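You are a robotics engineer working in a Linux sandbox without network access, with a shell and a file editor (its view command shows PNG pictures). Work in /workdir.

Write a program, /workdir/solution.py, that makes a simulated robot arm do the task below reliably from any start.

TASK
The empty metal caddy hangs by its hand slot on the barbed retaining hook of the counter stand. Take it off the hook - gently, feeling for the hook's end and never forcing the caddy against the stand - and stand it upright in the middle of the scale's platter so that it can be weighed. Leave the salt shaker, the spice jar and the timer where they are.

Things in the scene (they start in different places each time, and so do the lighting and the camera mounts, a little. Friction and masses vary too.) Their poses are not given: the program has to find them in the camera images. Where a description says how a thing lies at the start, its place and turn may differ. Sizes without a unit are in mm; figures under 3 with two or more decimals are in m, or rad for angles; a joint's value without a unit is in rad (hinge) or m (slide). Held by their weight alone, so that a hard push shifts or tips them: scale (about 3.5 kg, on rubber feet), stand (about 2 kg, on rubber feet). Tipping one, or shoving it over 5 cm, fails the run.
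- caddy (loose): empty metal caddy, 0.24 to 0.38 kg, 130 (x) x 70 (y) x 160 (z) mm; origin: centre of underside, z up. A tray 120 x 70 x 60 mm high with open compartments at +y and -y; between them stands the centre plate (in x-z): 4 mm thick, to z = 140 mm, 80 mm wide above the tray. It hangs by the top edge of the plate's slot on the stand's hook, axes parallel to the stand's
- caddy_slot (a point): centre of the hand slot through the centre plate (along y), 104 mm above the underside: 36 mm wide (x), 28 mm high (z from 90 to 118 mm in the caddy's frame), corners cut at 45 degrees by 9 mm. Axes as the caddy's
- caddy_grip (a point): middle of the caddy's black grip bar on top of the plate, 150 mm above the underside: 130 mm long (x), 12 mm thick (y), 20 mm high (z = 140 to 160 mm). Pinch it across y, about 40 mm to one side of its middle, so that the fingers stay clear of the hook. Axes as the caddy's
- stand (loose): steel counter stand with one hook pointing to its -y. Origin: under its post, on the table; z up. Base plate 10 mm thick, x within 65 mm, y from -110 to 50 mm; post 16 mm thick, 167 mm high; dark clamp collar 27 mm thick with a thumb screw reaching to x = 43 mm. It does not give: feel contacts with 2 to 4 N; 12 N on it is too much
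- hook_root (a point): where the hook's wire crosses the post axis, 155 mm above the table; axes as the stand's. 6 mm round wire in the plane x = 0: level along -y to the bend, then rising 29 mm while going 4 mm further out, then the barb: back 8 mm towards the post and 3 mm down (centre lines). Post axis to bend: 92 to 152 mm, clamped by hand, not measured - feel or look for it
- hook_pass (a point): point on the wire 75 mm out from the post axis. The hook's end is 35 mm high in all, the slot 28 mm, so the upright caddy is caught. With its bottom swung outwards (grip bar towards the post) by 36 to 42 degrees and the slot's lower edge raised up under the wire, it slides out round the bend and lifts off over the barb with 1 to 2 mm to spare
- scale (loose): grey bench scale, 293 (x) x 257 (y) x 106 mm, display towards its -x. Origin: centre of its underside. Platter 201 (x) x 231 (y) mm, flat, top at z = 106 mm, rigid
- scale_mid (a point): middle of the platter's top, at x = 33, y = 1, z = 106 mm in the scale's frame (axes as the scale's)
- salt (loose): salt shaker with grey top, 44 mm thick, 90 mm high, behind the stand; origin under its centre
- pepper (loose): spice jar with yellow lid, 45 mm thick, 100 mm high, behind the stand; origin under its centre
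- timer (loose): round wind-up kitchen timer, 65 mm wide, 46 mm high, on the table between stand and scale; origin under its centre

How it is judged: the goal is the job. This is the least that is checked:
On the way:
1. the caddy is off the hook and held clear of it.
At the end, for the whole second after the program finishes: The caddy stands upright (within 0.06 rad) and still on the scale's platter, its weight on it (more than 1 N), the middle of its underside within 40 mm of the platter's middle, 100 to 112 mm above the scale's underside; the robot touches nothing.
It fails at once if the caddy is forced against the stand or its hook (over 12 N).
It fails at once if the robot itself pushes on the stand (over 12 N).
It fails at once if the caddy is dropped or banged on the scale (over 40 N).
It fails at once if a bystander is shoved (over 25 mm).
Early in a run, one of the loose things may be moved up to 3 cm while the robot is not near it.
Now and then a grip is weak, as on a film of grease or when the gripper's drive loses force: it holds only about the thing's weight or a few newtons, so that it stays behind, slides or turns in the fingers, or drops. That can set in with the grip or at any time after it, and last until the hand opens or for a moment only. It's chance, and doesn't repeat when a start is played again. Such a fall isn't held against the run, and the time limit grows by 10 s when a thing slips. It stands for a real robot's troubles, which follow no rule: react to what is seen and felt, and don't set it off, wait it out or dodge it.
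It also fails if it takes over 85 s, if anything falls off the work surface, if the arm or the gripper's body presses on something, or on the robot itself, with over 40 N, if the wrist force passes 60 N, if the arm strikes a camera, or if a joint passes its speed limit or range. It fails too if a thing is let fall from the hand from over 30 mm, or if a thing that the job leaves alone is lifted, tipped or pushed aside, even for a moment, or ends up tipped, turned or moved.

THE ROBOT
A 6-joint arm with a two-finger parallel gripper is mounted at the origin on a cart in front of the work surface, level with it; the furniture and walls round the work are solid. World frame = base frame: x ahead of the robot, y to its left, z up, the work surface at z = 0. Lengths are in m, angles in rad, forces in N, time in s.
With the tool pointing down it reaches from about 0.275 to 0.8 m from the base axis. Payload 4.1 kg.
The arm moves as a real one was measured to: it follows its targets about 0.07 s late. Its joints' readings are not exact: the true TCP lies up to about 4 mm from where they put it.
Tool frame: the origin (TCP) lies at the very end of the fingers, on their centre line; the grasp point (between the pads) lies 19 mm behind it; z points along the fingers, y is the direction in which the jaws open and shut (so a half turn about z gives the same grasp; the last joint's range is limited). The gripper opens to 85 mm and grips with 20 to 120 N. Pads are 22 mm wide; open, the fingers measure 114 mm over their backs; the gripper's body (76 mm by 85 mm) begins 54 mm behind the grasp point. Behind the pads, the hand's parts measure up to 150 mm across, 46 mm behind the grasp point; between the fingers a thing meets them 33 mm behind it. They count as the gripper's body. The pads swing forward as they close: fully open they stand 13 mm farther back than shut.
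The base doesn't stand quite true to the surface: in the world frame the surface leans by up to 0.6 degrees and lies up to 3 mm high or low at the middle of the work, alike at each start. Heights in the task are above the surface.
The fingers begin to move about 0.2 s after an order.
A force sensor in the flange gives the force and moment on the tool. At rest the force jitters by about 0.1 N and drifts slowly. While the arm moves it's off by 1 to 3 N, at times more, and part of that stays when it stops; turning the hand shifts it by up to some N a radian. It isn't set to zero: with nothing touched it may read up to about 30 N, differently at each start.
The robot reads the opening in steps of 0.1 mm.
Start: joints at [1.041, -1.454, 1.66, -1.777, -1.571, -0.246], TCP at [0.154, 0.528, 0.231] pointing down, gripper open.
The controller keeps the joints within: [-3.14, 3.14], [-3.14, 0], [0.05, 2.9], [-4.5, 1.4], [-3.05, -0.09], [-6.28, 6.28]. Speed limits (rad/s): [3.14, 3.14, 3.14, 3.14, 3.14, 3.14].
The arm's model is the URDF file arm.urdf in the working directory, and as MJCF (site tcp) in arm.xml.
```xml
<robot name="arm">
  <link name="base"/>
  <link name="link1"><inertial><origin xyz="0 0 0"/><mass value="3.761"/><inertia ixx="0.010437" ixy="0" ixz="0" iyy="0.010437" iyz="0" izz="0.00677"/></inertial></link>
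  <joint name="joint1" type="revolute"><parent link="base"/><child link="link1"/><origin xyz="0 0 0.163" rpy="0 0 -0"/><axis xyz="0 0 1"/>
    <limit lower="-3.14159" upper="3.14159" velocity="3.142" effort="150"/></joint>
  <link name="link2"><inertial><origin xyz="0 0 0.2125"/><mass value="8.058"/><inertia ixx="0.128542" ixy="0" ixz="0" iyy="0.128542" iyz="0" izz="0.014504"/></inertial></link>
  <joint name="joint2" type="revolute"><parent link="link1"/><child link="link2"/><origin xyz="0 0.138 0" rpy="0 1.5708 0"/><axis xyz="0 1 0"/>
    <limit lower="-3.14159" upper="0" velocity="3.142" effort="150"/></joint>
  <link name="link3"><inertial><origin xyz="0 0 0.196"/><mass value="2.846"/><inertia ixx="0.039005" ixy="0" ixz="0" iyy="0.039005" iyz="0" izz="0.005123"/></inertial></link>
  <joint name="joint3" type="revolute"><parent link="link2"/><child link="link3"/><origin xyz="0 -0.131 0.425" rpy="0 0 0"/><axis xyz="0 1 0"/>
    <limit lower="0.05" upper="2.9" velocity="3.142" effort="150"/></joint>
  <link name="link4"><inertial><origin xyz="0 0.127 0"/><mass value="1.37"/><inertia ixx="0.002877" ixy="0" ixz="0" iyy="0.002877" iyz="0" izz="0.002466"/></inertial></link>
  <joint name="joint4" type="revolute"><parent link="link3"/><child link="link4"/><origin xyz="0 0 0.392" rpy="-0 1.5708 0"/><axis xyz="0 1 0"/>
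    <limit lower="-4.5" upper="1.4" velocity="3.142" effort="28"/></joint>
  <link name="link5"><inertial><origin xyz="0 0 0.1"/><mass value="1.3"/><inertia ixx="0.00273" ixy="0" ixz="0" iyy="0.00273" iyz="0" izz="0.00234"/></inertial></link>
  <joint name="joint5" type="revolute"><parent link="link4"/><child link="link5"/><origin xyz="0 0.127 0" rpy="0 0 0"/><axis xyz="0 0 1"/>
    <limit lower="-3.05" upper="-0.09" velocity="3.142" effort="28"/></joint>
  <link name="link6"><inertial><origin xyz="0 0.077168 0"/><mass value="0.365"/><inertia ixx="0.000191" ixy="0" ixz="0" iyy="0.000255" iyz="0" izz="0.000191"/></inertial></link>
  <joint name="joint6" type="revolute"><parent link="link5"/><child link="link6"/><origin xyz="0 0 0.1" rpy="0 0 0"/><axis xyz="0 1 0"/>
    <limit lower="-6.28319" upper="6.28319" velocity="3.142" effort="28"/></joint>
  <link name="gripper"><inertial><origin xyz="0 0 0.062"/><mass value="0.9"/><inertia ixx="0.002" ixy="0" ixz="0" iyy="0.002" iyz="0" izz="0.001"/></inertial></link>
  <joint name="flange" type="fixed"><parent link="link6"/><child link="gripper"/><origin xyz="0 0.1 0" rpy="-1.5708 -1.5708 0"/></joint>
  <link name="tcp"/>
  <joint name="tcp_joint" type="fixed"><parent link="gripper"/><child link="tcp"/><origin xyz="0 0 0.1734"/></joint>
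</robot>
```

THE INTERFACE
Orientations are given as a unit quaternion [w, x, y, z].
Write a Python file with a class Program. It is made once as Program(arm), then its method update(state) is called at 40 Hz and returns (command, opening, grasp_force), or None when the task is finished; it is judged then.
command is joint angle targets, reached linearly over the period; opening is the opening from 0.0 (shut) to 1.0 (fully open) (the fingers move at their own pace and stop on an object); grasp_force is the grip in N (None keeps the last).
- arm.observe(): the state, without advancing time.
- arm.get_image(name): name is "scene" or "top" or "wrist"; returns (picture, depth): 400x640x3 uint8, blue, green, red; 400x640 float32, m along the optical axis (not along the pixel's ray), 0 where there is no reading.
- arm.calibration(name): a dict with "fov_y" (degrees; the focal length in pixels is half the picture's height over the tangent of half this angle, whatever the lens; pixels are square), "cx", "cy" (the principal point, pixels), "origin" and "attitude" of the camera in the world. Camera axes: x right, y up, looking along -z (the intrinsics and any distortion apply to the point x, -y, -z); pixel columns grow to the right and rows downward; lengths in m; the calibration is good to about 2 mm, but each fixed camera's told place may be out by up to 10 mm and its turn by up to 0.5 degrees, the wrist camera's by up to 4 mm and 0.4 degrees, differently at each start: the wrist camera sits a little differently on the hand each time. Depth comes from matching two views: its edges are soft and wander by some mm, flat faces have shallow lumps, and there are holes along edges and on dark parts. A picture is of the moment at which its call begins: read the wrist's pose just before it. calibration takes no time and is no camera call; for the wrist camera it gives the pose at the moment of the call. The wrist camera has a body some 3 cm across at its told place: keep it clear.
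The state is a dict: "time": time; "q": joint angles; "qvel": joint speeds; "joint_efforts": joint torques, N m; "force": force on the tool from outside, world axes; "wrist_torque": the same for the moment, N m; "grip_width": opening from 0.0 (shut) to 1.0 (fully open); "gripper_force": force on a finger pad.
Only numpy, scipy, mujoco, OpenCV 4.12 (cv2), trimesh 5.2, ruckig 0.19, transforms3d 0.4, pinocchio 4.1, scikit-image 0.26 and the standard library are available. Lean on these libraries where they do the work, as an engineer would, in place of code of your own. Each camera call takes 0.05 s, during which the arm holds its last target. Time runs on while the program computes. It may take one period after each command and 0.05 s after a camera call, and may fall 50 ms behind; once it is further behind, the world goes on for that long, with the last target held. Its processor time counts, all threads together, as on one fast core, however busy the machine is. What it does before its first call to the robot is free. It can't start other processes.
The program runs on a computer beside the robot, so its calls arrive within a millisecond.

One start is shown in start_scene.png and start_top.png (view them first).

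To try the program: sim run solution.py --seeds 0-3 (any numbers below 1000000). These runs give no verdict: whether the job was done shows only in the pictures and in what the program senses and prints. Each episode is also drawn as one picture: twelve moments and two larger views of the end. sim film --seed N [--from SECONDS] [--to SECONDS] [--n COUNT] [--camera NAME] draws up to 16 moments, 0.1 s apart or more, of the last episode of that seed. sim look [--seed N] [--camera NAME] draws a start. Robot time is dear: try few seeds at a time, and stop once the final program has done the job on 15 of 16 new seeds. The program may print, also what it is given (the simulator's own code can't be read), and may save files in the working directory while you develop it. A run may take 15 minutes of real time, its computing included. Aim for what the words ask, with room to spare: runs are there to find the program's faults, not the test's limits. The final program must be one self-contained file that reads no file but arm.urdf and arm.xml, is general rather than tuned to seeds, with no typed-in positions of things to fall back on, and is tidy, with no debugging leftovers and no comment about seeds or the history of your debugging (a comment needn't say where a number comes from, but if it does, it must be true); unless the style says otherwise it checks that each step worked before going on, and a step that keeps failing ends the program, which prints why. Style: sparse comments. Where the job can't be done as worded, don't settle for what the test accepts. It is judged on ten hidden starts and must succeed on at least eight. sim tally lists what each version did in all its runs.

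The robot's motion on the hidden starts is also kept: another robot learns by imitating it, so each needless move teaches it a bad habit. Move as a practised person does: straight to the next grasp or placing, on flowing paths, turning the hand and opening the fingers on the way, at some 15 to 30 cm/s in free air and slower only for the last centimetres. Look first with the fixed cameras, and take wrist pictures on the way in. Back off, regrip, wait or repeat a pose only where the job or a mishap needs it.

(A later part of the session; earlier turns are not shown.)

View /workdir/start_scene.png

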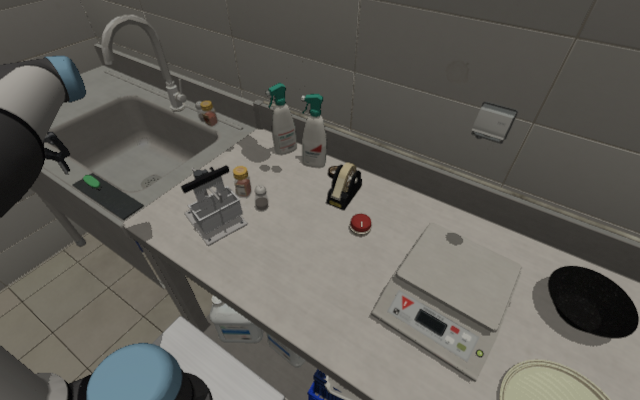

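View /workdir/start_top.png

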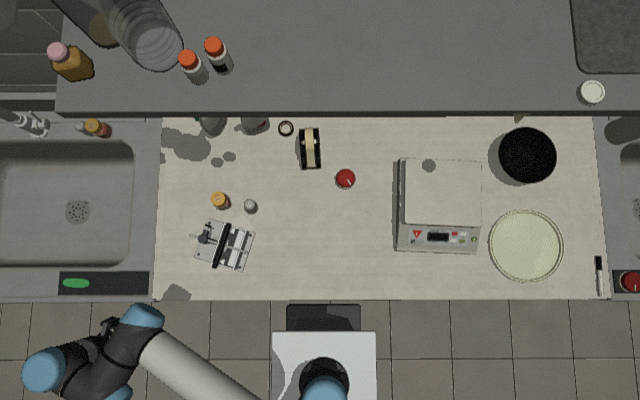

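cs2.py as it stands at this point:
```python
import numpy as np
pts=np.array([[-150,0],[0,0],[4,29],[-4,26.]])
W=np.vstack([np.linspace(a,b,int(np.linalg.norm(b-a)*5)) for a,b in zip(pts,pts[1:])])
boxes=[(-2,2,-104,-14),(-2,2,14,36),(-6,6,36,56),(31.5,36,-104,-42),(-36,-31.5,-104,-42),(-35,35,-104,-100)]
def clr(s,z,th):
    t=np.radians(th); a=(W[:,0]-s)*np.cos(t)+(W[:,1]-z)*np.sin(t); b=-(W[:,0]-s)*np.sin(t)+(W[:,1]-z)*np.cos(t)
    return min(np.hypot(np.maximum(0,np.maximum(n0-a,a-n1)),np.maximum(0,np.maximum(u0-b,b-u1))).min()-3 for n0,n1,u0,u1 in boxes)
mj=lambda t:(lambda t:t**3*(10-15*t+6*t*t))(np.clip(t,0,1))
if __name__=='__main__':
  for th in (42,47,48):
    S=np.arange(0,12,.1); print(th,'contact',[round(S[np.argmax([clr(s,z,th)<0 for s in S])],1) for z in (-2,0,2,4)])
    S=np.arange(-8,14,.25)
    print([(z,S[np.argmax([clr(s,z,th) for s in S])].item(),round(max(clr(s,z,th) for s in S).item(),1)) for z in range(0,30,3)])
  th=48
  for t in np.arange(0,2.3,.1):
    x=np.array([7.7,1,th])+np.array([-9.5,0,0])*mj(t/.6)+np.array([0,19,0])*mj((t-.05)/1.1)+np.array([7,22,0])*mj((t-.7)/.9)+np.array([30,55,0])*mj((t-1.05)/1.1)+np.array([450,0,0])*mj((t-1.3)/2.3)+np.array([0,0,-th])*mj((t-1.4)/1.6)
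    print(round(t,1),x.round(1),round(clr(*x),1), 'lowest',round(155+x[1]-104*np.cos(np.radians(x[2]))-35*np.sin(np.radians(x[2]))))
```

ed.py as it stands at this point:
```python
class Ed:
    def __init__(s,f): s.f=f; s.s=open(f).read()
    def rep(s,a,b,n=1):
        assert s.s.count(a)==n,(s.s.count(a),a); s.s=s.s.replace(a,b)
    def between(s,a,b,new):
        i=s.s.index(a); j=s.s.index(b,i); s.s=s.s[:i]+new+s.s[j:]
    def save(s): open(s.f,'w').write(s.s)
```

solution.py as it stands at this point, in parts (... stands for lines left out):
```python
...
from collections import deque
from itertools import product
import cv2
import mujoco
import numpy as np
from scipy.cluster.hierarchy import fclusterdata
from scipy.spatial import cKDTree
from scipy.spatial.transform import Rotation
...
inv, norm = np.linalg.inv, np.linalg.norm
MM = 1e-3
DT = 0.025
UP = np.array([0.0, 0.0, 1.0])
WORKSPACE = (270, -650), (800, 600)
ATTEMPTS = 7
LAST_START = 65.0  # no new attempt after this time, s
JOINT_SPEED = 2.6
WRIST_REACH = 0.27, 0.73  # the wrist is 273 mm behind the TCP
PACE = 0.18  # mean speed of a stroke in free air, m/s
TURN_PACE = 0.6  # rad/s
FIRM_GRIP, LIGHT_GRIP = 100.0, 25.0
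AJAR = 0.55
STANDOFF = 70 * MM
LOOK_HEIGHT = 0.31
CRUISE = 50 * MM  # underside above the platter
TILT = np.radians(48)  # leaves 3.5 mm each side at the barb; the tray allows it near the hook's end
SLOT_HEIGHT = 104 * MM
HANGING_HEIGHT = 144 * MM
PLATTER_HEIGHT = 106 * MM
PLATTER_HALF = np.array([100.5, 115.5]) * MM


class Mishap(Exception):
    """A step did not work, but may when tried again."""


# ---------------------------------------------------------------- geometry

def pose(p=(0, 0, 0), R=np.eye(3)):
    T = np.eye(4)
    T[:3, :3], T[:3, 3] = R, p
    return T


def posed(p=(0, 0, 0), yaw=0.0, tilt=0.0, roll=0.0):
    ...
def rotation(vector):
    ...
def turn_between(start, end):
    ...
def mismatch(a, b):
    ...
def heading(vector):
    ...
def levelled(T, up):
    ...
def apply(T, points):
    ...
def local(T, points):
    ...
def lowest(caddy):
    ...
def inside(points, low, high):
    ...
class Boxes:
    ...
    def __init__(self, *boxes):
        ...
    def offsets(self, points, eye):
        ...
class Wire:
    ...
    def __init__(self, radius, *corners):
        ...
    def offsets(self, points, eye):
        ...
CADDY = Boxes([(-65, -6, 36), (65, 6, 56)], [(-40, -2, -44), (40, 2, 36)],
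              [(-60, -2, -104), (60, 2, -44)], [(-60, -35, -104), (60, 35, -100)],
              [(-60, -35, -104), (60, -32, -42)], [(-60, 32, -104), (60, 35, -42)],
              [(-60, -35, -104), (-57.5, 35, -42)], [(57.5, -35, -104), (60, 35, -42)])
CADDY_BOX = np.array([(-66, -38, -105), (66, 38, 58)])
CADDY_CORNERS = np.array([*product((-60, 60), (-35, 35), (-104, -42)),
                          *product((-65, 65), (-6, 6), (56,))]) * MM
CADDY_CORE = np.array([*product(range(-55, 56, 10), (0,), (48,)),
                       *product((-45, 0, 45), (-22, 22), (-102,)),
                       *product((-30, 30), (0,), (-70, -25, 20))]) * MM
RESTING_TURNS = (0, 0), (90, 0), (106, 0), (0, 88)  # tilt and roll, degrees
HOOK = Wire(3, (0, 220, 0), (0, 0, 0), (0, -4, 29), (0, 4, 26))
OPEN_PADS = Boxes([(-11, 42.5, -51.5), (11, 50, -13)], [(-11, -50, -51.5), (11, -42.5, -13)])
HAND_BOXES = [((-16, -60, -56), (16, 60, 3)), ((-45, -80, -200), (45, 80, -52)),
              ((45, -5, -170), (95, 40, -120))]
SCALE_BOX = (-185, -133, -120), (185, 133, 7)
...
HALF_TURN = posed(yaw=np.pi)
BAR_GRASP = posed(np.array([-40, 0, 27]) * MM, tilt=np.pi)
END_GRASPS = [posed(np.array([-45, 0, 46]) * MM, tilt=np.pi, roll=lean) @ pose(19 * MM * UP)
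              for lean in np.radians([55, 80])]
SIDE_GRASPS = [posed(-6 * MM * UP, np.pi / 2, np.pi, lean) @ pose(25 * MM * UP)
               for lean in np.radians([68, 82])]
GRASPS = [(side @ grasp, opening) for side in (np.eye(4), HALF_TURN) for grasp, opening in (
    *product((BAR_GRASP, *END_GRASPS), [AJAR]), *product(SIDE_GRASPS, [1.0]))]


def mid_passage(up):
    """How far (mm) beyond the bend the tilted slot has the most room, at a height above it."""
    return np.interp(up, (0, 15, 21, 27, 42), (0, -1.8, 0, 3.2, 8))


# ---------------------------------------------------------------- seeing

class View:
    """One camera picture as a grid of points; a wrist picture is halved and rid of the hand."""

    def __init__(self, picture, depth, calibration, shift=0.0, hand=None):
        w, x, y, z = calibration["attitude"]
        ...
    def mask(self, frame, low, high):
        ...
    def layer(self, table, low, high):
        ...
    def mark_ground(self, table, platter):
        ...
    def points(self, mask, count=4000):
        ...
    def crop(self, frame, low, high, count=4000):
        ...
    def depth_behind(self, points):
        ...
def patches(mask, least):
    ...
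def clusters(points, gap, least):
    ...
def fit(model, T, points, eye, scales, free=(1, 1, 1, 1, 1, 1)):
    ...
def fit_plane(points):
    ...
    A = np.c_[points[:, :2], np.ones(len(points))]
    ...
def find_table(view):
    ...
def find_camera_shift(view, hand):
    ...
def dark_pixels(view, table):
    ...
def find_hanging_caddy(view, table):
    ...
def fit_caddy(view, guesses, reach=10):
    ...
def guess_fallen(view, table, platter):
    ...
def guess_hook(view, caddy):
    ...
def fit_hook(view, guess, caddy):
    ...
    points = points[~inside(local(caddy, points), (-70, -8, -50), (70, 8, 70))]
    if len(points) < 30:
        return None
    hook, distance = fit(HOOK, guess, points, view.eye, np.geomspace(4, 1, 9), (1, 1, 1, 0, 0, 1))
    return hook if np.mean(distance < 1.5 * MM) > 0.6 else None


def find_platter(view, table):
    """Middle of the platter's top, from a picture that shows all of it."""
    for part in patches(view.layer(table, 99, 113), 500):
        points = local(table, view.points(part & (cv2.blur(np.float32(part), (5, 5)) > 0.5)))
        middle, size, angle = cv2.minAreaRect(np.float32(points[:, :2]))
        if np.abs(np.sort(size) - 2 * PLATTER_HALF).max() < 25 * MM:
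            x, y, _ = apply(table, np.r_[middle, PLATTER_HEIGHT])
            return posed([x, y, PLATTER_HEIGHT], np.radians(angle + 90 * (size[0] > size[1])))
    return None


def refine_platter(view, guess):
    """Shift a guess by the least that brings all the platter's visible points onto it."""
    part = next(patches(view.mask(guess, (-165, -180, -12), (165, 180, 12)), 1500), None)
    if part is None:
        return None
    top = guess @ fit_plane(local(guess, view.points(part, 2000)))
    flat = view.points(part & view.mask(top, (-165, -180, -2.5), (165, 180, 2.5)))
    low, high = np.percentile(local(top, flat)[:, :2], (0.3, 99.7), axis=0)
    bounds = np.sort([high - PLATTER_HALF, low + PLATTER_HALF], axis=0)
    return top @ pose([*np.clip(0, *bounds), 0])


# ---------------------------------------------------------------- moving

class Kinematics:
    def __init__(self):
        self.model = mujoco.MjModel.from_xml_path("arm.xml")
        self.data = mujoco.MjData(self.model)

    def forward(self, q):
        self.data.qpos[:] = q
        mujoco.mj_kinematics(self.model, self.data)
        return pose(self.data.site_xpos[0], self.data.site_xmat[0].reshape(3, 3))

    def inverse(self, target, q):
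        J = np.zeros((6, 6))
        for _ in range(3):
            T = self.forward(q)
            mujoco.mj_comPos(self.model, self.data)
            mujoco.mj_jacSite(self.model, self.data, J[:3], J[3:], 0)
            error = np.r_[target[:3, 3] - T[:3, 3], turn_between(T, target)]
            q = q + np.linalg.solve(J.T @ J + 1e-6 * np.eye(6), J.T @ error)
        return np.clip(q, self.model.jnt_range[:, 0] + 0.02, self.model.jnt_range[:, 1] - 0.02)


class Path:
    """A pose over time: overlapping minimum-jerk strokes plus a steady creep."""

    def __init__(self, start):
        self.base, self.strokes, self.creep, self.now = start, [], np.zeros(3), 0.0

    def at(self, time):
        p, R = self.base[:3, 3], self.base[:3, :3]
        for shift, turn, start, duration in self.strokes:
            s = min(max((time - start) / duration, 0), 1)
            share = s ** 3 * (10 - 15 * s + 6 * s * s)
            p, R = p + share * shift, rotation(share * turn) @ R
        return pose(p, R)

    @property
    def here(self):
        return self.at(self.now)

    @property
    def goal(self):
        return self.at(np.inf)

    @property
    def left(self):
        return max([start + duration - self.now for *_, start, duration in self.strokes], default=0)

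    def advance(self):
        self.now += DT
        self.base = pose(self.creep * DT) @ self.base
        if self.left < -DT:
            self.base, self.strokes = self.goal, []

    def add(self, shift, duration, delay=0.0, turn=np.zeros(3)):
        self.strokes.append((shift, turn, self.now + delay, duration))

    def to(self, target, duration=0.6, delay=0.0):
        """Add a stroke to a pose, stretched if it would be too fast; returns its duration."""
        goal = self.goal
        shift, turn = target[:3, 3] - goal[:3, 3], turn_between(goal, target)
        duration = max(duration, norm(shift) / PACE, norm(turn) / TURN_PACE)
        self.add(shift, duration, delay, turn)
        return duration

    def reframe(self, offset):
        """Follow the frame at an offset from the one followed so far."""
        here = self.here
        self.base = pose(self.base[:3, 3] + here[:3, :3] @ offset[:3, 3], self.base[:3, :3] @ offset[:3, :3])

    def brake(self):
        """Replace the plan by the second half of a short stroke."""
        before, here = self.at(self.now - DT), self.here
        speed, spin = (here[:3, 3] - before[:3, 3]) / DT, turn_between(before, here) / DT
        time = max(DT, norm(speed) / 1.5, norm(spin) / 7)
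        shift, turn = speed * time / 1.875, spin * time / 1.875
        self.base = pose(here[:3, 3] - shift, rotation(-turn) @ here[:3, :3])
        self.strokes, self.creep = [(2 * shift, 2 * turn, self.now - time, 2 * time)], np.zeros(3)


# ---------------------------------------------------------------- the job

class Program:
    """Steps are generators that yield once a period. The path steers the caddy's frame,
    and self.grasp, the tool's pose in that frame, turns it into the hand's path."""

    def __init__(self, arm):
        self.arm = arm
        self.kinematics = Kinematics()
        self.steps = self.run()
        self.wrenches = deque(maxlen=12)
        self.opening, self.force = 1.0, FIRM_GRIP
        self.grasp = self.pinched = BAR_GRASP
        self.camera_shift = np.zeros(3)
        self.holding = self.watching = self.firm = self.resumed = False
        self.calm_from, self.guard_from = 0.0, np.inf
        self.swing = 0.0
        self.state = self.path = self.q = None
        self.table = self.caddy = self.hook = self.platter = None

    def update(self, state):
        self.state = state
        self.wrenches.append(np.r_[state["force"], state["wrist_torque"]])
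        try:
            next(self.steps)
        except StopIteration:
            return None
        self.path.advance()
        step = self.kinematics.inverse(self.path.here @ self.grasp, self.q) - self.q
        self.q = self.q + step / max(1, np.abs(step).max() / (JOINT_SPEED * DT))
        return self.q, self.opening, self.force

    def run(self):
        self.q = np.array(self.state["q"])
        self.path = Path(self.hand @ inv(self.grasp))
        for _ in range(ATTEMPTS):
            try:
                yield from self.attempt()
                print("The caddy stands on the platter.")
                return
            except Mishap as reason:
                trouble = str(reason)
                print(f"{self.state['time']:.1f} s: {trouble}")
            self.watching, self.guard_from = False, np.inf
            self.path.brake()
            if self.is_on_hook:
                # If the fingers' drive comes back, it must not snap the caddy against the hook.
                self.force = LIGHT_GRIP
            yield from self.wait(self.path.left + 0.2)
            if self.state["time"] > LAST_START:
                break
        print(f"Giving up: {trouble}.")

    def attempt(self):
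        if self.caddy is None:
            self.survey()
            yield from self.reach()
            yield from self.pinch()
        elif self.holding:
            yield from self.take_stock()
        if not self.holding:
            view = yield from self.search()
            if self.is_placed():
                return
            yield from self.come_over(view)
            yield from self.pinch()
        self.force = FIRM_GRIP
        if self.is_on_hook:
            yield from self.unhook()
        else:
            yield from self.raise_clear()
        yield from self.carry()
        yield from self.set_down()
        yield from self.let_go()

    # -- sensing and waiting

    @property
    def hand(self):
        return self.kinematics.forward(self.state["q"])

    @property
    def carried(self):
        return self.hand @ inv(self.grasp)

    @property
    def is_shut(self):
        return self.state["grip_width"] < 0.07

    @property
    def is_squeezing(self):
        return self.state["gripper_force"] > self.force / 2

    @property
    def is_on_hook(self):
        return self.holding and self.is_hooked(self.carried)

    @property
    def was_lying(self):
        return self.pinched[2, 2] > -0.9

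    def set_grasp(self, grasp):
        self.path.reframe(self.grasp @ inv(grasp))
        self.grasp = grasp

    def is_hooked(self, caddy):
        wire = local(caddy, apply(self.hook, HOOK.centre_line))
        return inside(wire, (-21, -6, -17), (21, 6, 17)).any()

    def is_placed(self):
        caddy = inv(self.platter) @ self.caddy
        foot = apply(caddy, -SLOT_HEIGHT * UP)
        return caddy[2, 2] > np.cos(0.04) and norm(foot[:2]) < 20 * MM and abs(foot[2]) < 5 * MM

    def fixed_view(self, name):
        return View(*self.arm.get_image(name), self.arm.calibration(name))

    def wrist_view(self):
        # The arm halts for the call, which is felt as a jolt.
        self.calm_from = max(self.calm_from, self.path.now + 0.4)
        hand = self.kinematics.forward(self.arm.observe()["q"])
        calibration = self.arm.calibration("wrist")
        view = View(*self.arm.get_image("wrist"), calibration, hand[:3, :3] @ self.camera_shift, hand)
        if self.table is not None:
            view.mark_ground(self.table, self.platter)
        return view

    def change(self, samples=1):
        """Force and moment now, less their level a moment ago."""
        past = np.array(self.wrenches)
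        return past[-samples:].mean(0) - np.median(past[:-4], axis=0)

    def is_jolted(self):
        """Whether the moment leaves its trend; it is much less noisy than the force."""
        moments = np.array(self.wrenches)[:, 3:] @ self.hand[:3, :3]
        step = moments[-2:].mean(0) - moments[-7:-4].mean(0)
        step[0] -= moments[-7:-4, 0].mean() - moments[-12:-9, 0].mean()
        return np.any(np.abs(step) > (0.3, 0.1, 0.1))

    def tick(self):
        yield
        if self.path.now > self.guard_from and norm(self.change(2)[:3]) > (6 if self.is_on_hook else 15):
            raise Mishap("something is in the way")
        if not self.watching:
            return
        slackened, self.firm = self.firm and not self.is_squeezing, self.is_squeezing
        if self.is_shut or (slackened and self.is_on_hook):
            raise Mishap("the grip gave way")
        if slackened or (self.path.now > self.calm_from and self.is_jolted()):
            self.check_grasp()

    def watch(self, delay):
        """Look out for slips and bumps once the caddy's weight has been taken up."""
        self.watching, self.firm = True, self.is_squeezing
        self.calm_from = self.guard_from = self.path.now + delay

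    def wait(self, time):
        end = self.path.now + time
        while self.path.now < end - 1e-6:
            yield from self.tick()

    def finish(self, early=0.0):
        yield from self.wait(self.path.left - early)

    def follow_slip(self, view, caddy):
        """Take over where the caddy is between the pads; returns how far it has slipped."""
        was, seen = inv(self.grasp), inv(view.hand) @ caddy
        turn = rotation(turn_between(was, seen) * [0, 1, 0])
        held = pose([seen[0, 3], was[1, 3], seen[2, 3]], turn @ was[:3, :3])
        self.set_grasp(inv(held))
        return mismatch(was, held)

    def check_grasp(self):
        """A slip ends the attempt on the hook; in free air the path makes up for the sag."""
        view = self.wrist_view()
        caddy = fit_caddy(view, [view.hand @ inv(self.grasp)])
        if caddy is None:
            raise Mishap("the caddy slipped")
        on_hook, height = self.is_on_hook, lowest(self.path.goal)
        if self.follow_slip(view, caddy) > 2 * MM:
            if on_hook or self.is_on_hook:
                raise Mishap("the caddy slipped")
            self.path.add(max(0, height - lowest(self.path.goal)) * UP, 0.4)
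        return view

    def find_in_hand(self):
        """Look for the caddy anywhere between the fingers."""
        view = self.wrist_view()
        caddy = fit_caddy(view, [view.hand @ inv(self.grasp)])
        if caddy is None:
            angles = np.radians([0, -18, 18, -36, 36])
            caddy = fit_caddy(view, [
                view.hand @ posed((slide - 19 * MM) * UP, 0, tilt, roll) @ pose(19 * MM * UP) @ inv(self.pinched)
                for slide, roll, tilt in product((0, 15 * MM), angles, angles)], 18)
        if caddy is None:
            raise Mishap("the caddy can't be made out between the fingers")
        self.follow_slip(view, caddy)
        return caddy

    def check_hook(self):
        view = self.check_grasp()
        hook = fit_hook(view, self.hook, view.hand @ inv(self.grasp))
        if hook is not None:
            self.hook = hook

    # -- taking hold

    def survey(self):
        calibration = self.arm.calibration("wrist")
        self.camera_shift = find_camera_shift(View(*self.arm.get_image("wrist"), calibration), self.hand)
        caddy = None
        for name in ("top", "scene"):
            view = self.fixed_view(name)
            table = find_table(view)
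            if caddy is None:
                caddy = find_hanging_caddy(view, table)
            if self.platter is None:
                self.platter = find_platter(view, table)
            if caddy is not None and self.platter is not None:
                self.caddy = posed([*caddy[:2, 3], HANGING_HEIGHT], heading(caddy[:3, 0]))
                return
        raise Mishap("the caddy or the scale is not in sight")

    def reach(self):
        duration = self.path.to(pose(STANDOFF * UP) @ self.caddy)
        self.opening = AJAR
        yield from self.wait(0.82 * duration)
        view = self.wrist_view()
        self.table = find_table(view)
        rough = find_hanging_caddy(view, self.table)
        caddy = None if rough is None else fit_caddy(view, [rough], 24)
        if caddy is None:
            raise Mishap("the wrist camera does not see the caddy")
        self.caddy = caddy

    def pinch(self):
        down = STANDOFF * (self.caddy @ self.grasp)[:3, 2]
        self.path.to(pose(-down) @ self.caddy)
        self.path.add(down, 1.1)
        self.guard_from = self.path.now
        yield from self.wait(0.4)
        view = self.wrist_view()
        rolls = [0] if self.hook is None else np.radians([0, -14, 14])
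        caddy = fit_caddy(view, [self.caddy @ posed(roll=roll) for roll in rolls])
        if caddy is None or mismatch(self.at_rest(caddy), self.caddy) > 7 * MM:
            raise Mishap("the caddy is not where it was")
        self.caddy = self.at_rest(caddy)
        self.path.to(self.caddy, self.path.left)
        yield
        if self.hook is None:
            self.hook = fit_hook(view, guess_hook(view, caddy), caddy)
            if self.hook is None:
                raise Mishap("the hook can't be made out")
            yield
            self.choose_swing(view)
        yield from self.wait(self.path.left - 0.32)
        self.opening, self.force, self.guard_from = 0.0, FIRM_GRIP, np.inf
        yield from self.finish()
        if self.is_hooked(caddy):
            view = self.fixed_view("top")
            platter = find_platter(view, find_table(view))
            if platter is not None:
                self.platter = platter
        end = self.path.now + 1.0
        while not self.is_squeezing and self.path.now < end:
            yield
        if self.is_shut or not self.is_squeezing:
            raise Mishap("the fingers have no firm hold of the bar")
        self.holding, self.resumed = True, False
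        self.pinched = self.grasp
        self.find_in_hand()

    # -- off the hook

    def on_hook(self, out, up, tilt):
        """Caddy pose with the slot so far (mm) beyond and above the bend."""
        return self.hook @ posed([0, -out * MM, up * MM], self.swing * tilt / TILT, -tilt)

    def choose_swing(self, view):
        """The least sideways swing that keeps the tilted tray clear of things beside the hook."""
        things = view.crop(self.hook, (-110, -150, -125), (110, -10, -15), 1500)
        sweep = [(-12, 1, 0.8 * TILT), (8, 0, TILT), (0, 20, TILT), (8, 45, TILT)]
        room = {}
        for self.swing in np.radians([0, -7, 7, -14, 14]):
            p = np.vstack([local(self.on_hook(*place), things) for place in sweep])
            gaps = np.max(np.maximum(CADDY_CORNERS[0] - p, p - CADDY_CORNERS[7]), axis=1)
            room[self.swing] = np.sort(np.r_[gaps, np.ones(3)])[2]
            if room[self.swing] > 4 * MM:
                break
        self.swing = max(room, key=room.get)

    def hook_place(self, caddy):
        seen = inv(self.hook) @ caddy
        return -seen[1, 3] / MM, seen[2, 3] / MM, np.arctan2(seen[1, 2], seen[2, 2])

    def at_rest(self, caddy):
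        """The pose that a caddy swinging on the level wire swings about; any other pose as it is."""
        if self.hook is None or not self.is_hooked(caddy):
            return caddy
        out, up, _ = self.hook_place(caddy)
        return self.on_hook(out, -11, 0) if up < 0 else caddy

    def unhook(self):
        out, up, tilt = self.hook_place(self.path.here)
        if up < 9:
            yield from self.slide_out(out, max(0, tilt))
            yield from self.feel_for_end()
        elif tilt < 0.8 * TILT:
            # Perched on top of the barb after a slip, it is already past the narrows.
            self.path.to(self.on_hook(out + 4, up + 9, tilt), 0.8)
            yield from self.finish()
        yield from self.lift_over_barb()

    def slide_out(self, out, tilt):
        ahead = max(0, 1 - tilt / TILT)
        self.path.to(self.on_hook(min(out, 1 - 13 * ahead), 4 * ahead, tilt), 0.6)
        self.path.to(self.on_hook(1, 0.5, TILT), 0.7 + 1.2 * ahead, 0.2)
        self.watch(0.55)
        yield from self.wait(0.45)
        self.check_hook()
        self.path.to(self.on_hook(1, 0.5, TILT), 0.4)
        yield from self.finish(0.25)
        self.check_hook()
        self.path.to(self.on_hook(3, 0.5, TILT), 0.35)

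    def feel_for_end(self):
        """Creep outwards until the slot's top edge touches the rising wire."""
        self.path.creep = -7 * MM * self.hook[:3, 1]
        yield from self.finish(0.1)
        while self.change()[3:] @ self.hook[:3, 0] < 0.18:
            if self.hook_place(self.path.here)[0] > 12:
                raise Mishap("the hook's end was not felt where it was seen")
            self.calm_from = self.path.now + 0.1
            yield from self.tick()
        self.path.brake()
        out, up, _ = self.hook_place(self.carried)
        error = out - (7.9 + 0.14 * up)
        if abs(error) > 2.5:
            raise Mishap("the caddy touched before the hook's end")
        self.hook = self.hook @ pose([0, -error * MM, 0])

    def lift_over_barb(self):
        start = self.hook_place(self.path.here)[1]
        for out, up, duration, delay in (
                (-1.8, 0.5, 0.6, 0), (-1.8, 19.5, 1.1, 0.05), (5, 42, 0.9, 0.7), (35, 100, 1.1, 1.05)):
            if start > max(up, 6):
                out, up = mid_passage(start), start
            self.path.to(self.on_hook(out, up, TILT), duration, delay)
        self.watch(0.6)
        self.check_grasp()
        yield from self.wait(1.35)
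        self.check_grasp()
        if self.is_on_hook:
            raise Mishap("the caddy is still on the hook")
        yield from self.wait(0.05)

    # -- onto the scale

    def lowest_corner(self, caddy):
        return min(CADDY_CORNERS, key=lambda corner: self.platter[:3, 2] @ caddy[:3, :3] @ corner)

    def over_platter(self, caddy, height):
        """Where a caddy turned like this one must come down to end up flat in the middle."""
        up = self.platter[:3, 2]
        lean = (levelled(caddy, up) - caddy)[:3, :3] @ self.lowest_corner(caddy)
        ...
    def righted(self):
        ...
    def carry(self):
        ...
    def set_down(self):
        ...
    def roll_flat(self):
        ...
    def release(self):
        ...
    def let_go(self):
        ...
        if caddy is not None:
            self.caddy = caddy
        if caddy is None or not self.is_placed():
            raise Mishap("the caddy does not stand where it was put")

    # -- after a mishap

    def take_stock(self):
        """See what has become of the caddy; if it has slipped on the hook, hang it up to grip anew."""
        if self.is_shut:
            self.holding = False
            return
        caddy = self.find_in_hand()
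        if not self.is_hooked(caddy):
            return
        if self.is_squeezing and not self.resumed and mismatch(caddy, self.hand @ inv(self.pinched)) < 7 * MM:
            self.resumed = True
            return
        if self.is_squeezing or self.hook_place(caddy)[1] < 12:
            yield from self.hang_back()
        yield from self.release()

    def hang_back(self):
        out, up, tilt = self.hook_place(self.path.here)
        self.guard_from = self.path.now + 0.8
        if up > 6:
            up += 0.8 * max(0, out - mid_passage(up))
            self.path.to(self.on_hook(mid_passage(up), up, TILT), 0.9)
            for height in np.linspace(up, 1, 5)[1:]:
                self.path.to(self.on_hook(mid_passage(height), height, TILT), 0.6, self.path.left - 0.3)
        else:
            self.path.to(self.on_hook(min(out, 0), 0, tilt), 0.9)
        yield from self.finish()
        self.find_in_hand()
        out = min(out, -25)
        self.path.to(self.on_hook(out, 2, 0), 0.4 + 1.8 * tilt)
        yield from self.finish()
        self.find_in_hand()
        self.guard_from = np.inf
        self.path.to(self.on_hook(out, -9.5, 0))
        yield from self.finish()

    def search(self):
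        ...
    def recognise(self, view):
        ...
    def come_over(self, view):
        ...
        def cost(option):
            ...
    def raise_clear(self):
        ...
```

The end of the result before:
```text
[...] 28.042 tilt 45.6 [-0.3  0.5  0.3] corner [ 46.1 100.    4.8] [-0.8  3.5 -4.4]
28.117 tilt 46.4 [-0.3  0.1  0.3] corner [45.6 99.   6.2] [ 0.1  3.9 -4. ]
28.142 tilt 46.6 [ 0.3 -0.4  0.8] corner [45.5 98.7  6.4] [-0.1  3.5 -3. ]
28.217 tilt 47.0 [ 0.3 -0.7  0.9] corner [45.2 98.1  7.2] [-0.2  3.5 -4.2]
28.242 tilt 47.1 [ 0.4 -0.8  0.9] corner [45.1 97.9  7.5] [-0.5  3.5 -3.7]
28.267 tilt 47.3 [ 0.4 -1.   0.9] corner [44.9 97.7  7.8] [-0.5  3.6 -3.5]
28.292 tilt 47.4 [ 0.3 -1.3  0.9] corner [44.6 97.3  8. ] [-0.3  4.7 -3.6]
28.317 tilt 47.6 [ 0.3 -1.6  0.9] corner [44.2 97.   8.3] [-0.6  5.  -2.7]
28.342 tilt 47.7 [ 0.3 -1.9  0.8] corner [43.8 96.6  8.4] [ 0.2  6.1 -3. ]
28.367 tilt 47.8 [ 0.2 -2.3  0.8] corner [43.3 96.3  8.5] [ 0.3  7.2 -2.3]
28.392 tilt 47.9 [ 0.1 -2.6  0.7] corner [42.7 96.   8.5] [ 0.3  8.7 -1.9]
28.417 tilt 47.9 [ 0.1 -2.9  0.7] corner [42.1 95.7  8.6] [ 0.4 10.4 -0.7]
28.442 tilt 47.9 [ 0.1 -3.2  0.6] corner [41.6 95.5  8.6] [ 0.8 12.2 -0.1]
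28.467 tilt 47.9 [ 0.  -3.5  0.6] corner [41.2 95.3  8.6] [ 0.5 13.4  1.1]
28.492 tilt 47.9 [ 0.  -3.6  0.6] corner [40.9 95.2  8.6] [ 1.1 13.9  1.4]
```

```bash
cd /workdir && cp solution.py old/sol_v8.py && cat > cs4.py <<'E'
import numpy as np, solution as S
from cs2 import mj
W=S.HOOK.centre_line*1000; W=np.vstack([np.linspace([0,100,0],[0,0,0],400),W[W[:,2]>0]])
def clr(C):
    x,y,z=S.local(C,W/1000).T*1000
    # signed distance to the slot outline (positive inside the hole), then to the plate
    hole=np.minimum.reduce([18-abs(x),14-abs(z),(23-abs(x)-abs(z))/2**.5])
    plate=np.hypot(np.maximum(0,abs(y)-2),np.maximum.reduce([0*x,hole,z-36,-104-z]))
    bar=np.hypot(np.maximum(0,abs(y)-6),np.maximum(0,abs(z-46)-10))
    rim=np.hypot(np.maximum(0,abs(abs(y)-33.5)-2),np.maximum(0,z+42))
    return np.minimum.reduce([plate,bar,rim]).min()-3
def P(out,up,th,sw): return S.posed([0,-out/1e3,up/1e3],np.radians(sw),-np.radians(th))
def reach(C,sw,h):
    d=np.array([np.sin(np.radians(sw)),-np.cos(np.radians(sw)),0])
    p=S.apply(C,np.vstack([np.linspace([0,35,-104],[0,-35,-104],140),np.linspace([0,-35,-104],[0,-35,-42],60)])/1e3)*1000
    p=p[p[:,2]+155<h]; return (p@d).max() if len(p) else 0
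if __name__=='__main__':
  for sw in (0,-15,15,30):
    s=np.arange(0,9,.05); c=s[np.argmax([clr(P(o,2,32,sw))<0 for o in s])]
    rows=[]
    for t in np.arange(0.2,2.0,.05):
        x=np.array([c+.4,2,32.])+np.array([-1.8-c-.4,0,0])*mj(t/.6)+np.array([0,0,16])*mj(t/1.0)+np.array([0,17.5,0])*mj((t-.05)/1.1)+np.array([6.8,22.5,0])*mj((t-.7)/.9)+np.array([30,58,0])*mj((t-1.05)/1.1)
        C=P(*x,sw); rows.append([t,*x,clr(C),reach(C,sw,106),reach(C,sw,78)])
    r=np.array(rows); print('swing',sw,'contact',round(c,2),'min clr',r[r[:,0]>.39,4].min().round(1),'reach106',r[:,5].max().round(1),'reach78',r[:,6].max().round(1))
    if sw in(0,30): print(r[::2].round(1))
E
python3 cs4.py
```

```text
swing 0 contact 4.8 min clr 3.3 reach106 92.1 reach78 72.3
[[ 0.2  3.7  2.4 32.9  1.3 89.6 72.3]
 [ 0.3  1.7  3.4 34.6  3.1 89.6 68. ]
 [ 0.4 -0.3  5.3 37.1  4.6 90.3 63. ]
 [ 0.5 -1.6  7.8 40.   4.2 92.1 58.9]
 [ 0.6 -1.8 10.7 42.9  3.3 86.5 56.3]
 [ 0.7 -1.8 13.7 45.4  3.4 82.3 54.7]
 [ 0.8 -1.7 16.5 47.1  3.4 79.4 53.3]
 [ 0.9 -1.3 19.8 47.9  3.5 76.7  0. ]
 [ 1.  -0.4 23.9 48.   3.8 73.7  0. ]
 [ 1.1  0.9 28.5 48.   4.5 71.   0. ]
 [ 1.2  2.9 34.3 48.   5.7 67.6  0. ]
 [ 1.3  6.  42.  48.   8.3 63.9  0. ]
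 [ 1.4 10.1 51.2 48.  14.9  0.   0. ]
 [ 1.5 14.9 61.1 48.  18.3  0.   0. ]
 [ 1.6 20.  71.  48.  21.9  0.   0. ]
 [ 1.7 25.  80.7 48.  25.6  0.   0. ]
 [ 1.8 29.4 89.1 48.  30.3  0.   0. ]
 [ 1.9 32.6 95.3 48.  34.9  0.   0. ]]
swing -15 contact 4.9 min clr 3.4 reach106 92.2 reach78 72.3
swing 15 contact 4.9 min clr 3.4 reach106 92.2 reach78 72.3
swing 30 contact 5.2 min clr 3.6 reach106 92.3 reach78 72.1
[[ 0.2  4.   2.4 32.9  1.2 89.4 72.1]
 [ 0.3  1.9  3.4 34.6  3.5 89.5 68. ]
 [ 0.4 -0.2  5.3 37.1  4.9 90.4 63.1]
 [ 0.5 -1.5  7.8 40.   4.4 92.3 59.2]
 [ 0.6 -1.8 10.7 42.9  3.6 86.8 56.5]
 [ 0.7 -1.8 13.7 45.4  3.7 82.6 55. ]
 [ 0.8 -1.7 16.5 47.1  3.7 79.6 53.6]
 [ 0.9 -1.3 19.8 47.9  3.8 76.9  0. ]
 [ 1.  -0.4 23.9 48.   4.1 73.8  0. ]
 [ 1.1  0.9 28.5 48.   4.7 70.8  0. ]
 [ 1.2  2.9 34.3 48.   5.7 67.2  0. ]
 [ 1.3  6.  42.  48.   8.  63.1  0. ]
 [ 1.4 10.1 51.2 48.  13.6  0.   0. ]
 [ 1.5 14.9 61.1 48.  16.5  0.   0. ]
 [ 1.6 20.  71.  48.  19.6  0.   0. ]
 [ 1.7 25.  80.7 48.  22.8  0.   0. ]
 [ 1.8 29.4 89.1 48.  27.   0.   0. ]
 [ 1.9 32.6 95.3 48.  31.3  0.   0. ]]
```

```bash
cd /workdir && cat > e30.py <<'E'
from ed import Ed
e=Ed('solution.py')
e.rep('''TILT = np.radians(48)  # leaves 3.5 mm each side at the barb; the tray allows it near the hook's end
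''','''BEND_TILT = np.radians(32)
BARB_TILT = np.radians(48)  # leaves over 3 mm each side where the slot passes the barb
SWINGS = np.radians([0, -5, 5, -10, 10, -15, 15, 20, 25, 30])  # negative brings the hand over the post
''')
e.rep('''    """A step did not work, but may when tried again."""
''','''    """A step did not work, but may when tried again."""


class Blocked(Mishap):
    """The way is not free."""
''')
e.between('def mid_passage','# ---------------------------------------------------------------- seeing','''def passage(up):
    """The slot's way past the barb: out (mm), up (mm) and tilt at a height above the bend."""
    return (np.interp(up, (2, 15, 21, 27, 42), (-2, -1.8, 0, 3.2, 8)), up,
            np.interp(up, (2, 15), (BEND_TILT, BARB_TILT)))


''')
e.rep('''def find_platter(view, table):''','''def find_clutter(view, hook, caddy):
    """Points of things that stand beyond the hook's end."""
    beyond = view.mask(hook, (-130, -150, -120), (130, -10, -15))
    return view.points(beyond & ~view.mask(caddy, CADDY_BOX[0] - 8, CADDY_BOX[1] + 8), 1500)


def find_platter(view, table):''')
e.rep('self.table = self.caddy = self.hook = self.platter = None','self.table = self.caddy = self.hook = self.platter = self.clutter = None')
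e.rep('''        for _ in range(ATTEMPTS):
            try:
                yield from self.attempt()''','''        trouble = None
        for _ in range(ATTEMPTS):
            try:
                yield from self.attempt(isinstance(trouble, Blocked))''')
e.rep('trouble = str(reason)','trouble = reason')
e.rep('def attempt(self):','def attempt(self, blocked):')
e.rep('self.take_stock()','self.take_stock(blocked)')
e.rep('raise Mishap("something is in the way")','raise Blocked("something is in the way")')
e.rep('''        if caddy is None:
            raise Mishap("the caddy can't be made out between''','''        if caddy is None:
            self.holding = self.state["gripper_force"] > 0.5
            raise Mishap("the caddy can't be made out between''')
e.rep('''        if hook is not None:
            self.hook = hook

''','''        if hook is not None:
            self.hook = hook
        return view

''')
e.rep('''            yield
            self.choose_swing(view)
''','''        self.clutter = find_clutter(view, self.hook, caddy)
''')
e.between('    def on_hook(','    def at_rest','''    def on_hook(self, out, up, tilt):
        """Caddy pose with the slot so far (mm) beyond and above the bend."""
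        return self.hook @ posed([0, -out * MM, up * MM], self.swing * min(1, tilt / BEND_TILT), -tilt)

    def hook_place(self, caddy):
        seen = inv(self.hook) @ caddy
        return -seen[1, 3] / MM, seen[2, 3] / MM, -np.arcsin(seen[2, 1])

    def choose_swing(self, view):
        """The least sideways swing that keeps the tilted tray clear of things beyond the hook."""
        things = np.vstack([self.clutter, find_clutter(view, self.hook, self.carried)])
        sweep = [(-12, 2, 0.7 * BEND_TILT), (5, 2, BEND_TILT), *map(passage, (5, 8, 13, 20, 42))]
        room = {}
        for self.swing in SWINGS:
            p = np.hstack([local(self.on_hook(*place), things).T for place in sweep])
            gaps = np.maximum(CADDY_CORNERS[0, :, None] - p, p - CADDY_CORNERS[7, :, None]).max(0)
            room[self.swing] = np.partition(np.r_[gaps, np.ones(5)], 4)[4]
            if room[self.swing] > 7 * MM:
                break
        self.swing = max(room, key=room.get)
        if room[self.swing] < -5 * MM:
            raise Blocked("there is no room to swing the caddy out")

''')
e.rep('elif tilt < 0.8 * TILT:','elif up > 14 and tilt < 0.8 * BARB_TILT:')
e.between('    def slide_out(','    # -- onto the scale','''    def slide_out(self, out, tilt):
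        ahead = max(0, 1 - tilt / BEND_TILT)
        self.path.to(self.on_hook(min(out, -2.5 - 10 * ahead), 2 + 2 * ahead, tilt), 0.6)
        self.path.to(self.on_hook(-2.5, 2, BEND_TILT), 0.7 + 0.9 * ahead, 0.2)
        self.watch(0.55)
        yield from self.wait(0.45)
        view = self.check_hook()
        self.path.to(self.on_hook(-2.5, 2, BEND_TILT), 0.4)
        yield
        self.choose_swing(view)
        self.path.to(self.on_hook(-2.5, 2, BEND_TILT), self.path.left - 0.2)
        yield from self.finish(0.25)
        self.check_hook()
        self.path.to(self.on_hook(0, 2, BEND_TILT), 0.35)

    def feel_for_end(self):
        """Creep outwards until the slot's top edge touches the rising wire."""
        self.path.creep = -7 * MM * self.hook[:3, 1]
        yield from self.finish(0.1)
        while self.change()[3:] @ self.hook[:3, 0] < 0.18:
            if self.hook_place(self.path.here)[0] > 9.5:
                raise Mishap("the hook's end was not felt where it was seen")
            self.calm_from = self.path.now + 0.1
            yield from self.tick()
        self.path.brake()
        early = 5.3 - self.hook_place(self.carried)[0]
        if abs(early) > 2.5:
            raise Blocked("the caddy touched before the hook's end")
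        self.hook = self.hook @ pose([0, early * MM, 0])

    def lift_over_barb(self):
        _, start, tilt = self.hook_place(self.path.goal)
        for out, up, tilt, duration, delay in (
                (-1.8, 2, tilt, 0.6, 0), (-1.8, 2, BARB_TILT, 1.0, 0), (-1.8, 19.5, BARB_TILT, 1.1, 0.05),
                (5, 42, BARB_TILT, 0.9, 0.7), (35, 100, BARB_TILT, 1.1, 1.05)):
            if start > max(up, 6):
                out, up, _ = passage(start)
            self.path.to(self.on_hook(out, up, tilt), duration, delay)
        self.watch(0.6)
        self.check_grasp()
        yield from self.wait(1.35)
        self.check_grasp()
        if self.is_on_hook:
            raise Mishap("the caddy is still on the hook")
        yield from self.wait(0.05)

''')
e.rep('def take_stock(self):','def take_stock(self, blocked):')
e.rep('''            self.resumed = True
            return
''','''            self.resumed = True
            if blocked:
                yield from self.hang_back()
            return
''')
e.between('''            up += 0.8 * max(0, out - mid_passage(up))''','''        yield from self.finish()
        self.find_in_hand()
        out = min''','''            up += 0.8 * max(0, out - passage(up)[0])
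            self.path.to(self.on_hook(*passage(up)), 0.9)
            for height in np.linspace(up, 2, 5)[1:]:
                self.path.to(self.on_hook(*passage(height)), 0.6, self.path.left - 0.3)
        else:
            self.path.to(self.on_hook(min(out, -4), 1, min(tilt, BEND_TILT)), 0.9)
''')
e.rep('self.path.to(self.on_hook(out, 2, 0), 0.4 + 1.8 * tilt)','self.path.to(self.on_hook(out, 3, 0), 0.4 + 1.8 * min(tilt, BEND_TILT))')
e.save()
E
python3 e30.py && grep -n "TILT\b" solution.py | grep -v "_TILT"; sed -n 80,200p mock.py
```

```text
                    if c.geom1 in s.pads or c.geom2 in s.pads: s.gf+=f[0]/2
                    if a>b: a,b,v=b,a,-v
                    tot[a+'-'+b]=tot.get(a+'-'+b,0)+v
                for k in set(tot)|set(s.hist):
                    if k in('caddy-fa','caddy-fb','fa-fb'): continue
                    h=s.hist.setdefault(k,deque([0]*8,8)); h.append(np.linalg.norm(tot.get(k,0)))
                    if np.mean(h)>s.peak.get(k,(0,))[0]: s.peak[k]=(round(float(np.mean(h)),1),round(d.time,1))
        s.q=q; s.qmax=max(s.qmax,abs(d.qvel[:6]).max())
    def observe(s):
        d=s.d; s.nz=.7*s.nz+s.r.normal(0,1,6)*s.ns*np.array([.3,.3,.3,.008,.008,.008])*(.3+min(1.5,abs(d.qvel[:6]).max()*8)); W=np.mean(s.W,0)+s.bias+s.nz
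        return dict(time=d.time,q=d.qpos[:6].copy(),qvel=d.qvel[:6].copy(),force=W[:3],wrist_torque=W[3:],grip_width=d.qpos[6]/.04444,gripper_force=s.gf)
    def cam(s,n):
        if n=='wrist':
            R=s.d.site('tcp').xmat.reshape(3,3); return 65.67,s.d.site('tcp').xpos+R@[.074,.0182,-.1429],R@WR,R@s.cerr
        f,o,a=CAL[n]; return f,np.array(o),Rot.from_quat(np.roll(a,-1)).as_matrix()*[1,-1,-1],s.ferr[n]
    def calibration(s,n):
        f,o,R,e=s.cam(n); return dict(fov_y=f,cx=320.,cy=200.,origin=o,attitude=np.roll(Rot.from_matrix(R*[1,-1,-1]).as_quat(),1))
    def rays(s,f,o,R,W,H,groups):
        v,u=np.mgrid[:H,:W]; F=H/2/np.tan(np.radians(f)/2); D=(np.stack([(u-W/2)/F,(v-H/2)/F,np.ones(u.shape)],-1)@R.T).reshape(-1,3)
        D=D.reshape(H,W,3); G=np.full((H,W),-1); T=np.full((H,W),9.); m,d=s.m,s.d; sg=np.array([[a,b,c] for a in(-1,1) for b in(-1,1) for c in(-1,1)])
        for g in range(m.ngeom):
            if not groups[m.geom_group[g]]: continue
            Rg=d.geom_xmat[g].reshape(3,3); pg=d.geom_xpos[g]; c=((sg*m.geom_aabb[g,3:])@Rg.T+pg-o)@R
            if c[:,2].max()<0: continue
            if c[:,2].min()<.005: sl=np.s_[:,:]
            else:
                uv=c[:,:2]/c[:,2:]*F+[W/2,H/2]; a=np.maximum(uv.min(0),0).astype(int); b=np.maximum(uv.max(0)+2,0).astype(int); sl=np.s_[a[1]:b[1],a[0]:b[0]]
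            e=(o-pg)@Rg; r=D[sl]@Rg+1e-12; z=m.geom_size[g]
            if r.size==0: continue
            with np.errstate(all='ignore'):
                if m.geom_type[g]==6:
                    a,b=(-z-e)/r,(z-e)/r; n,f_=np.minimum(a,b).max(-1),np.maximum(a,b).min(-1); t=np.where(n<f_,n,9)
                else:
                    def quad(r,e):
                        A=(r*r).sum(-1); B=r@e; q=np.sqrt(B*B-A*(e@e-z[0]**2)); return (-B-q)/A,(-B+q)/A
                    n,f_=quad(r[...,:2],e[:2]); a,b=(-z[1]-e[2])/r[...,2],(z[1]-e[2])/r[...,2]; n=np.maximum(n,np.minimum(a,b)); t=np.where(n<np.minimum(f_,np.maximum(a,b)),n,9)
                    if m.geom_type[g]==3:
                        for k in(-1,1): t=np.fmin(t,quad(r,e-[0,0,k*z[1]])[0])
            k=(t>0)&(t<T[sl]); T[sl][k]=t[k]; G[sl][k]=g
        return G,np.where(G<0,0,T)
    def get_image(s,n):
        f,o,R,e=s.cam(n); g,t=s.rays(f,o+e,R,640,400,[1,1,1,0,0,0]); grey=(s.m.geom_rgba[g,0]*255).astype(np.uint8)
        dp=t*(1+s.r.normal(0,.002,t.shape)); dp[(grey<40)&(cv2.blur(s.r.normal(0,1,t.shape),(4,4))>.3)]=0; s.step(s.q,.05)
        return np.dstack([grey]*3),dp.astype(np.float32)
    def shot(s,txt):
        c=s.d.body('caddy').xpos; o=np.array([c[0]-.55,c[1]-.25,.4]); z=np.r_[c[:2],.13]-o; z/=np.linalg.norm(z); x=np.cross(z,[0,0,1]); x/=np.linalg.norm(x)
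        g,t=s.rays(42,o,np.c_[x,np.cross(z,x),z],320,240,[1,1,1,0,0,0]); col=np.random.default_rng(1).integers(60,255,(999,3)); im=col[s.m.geom_bodyid[g]].astype(np.uint8); im[cv2.morphologyEx(g.astype(np.float32),cv2.MORPH_GRADIENT,np.ones((2,2)))>0]=0
        cv2.putText(im,txt,(3,14),0,.45,(255,255,255),1); s.frames.append(im)
def run(job,film=None):
    seed,slip=job; s=Sim(seed,slip); out=io.StringIO(); P=S.Program(s); tag=None; nxt=film[0] if film else 1e9; qr=[]
    with contextlib.redirect_stdout(out):
      try:
        while s.d.time<95:
            r=P.update(s.observe())
            if r is None: break
            s.o=r[1]; s.F=r[2]; s.step(r[0],.025); qr.append(r[0])
            if film:
                g,names=P.steps,[]
                while g is not None and hasattr(g,'gi_code'): names.append(g.gi_code.co_name); g=g.gi_yieldfrom
                t='/'.join([n for n in names[2:] if n not in('wait','tick','finish','wrist_view')])
                if t!=tag:
                    tag=t; C=S.pose(s.d.body('caddy').xpos,s.d.body('caddy').xmat.reshape(3,3))@S.pose([0,0,.104])
                    print('  %.2f %s'%(s.d.time,t),'' if P.hook is None else np.round(P.hook_place(C),2),np.round(C[:3,3]*1000),np.round(C[2,:3],2))
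                if s.d.time>nxt and len(s.frames)<24: s.shot('%.1f %s'%(s.d.time,t)); nxt+=film[1]
      except Exception: print(traceback.format_exc())
    s.step(s.q,.5); c=s.d.body('caddy'); e=c.xpos-s.plat; ok=c.xmat[8]>.998 and np.linalg.norm(e[:2])<.04 and abs(e[2])<.004 and s.gf==0
    if film:
        F=s.frames+[s.frames[0]*0]*(-len(s.frames)%6); cv2.imwrite('pics/m.png',np.vstack([np.hstack(F[i:i+6]) for i in range(0,len(F),6)]))
    pk={k:v for k,v in s.peak.items() if v[0]>{'caddy-stand':8,'caddy-scale':25}.get(k,.5)}
    txt=out.getvalue().replace('The caddy stands on the platter.\n','')
    return '%s %s %s t=%.1f off=%.0f qv=%.1f up=%s %s\n      %s'%('OK  ' if ok else 'FAIL',seed,slip,s.d.time,np.linalg.norm(e[:2])*1000,s.qmax,np.round(c.xmat[6:],1),pk,txt.strip().replace('\n','\n      ' if film or 'Trace' in txt else ' | '))
def job(i,lo=0,hi=7):
    r=np.random.default_rng(i+999); return i,(['grease','drive'][r.integers(2)],round(r.uniform(lo,hi),2),[99,round(r.uniform(.08,.5),2)][r.integers(2)],round(r.uniform(.8,2),2))
if __name__=='__main__':
    a=sys.argv[1:]
    if a[0]=='one': print(run((int(a[1]),eval(a[2])),eval(a[3])))
    else:
        import multiprocessing as mp
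        J=[(i,None) if a[0]=='plain' else (i,('lay',5.0,[1,2,1,0][i%4],0)) if a[0]=='lay' else job(i,*map(float,a[3:])) for i in range(int(a[1]),int(a[2]))]
        for o in mp.Pool(4).imap(run,J): print(o,flush=True)
```

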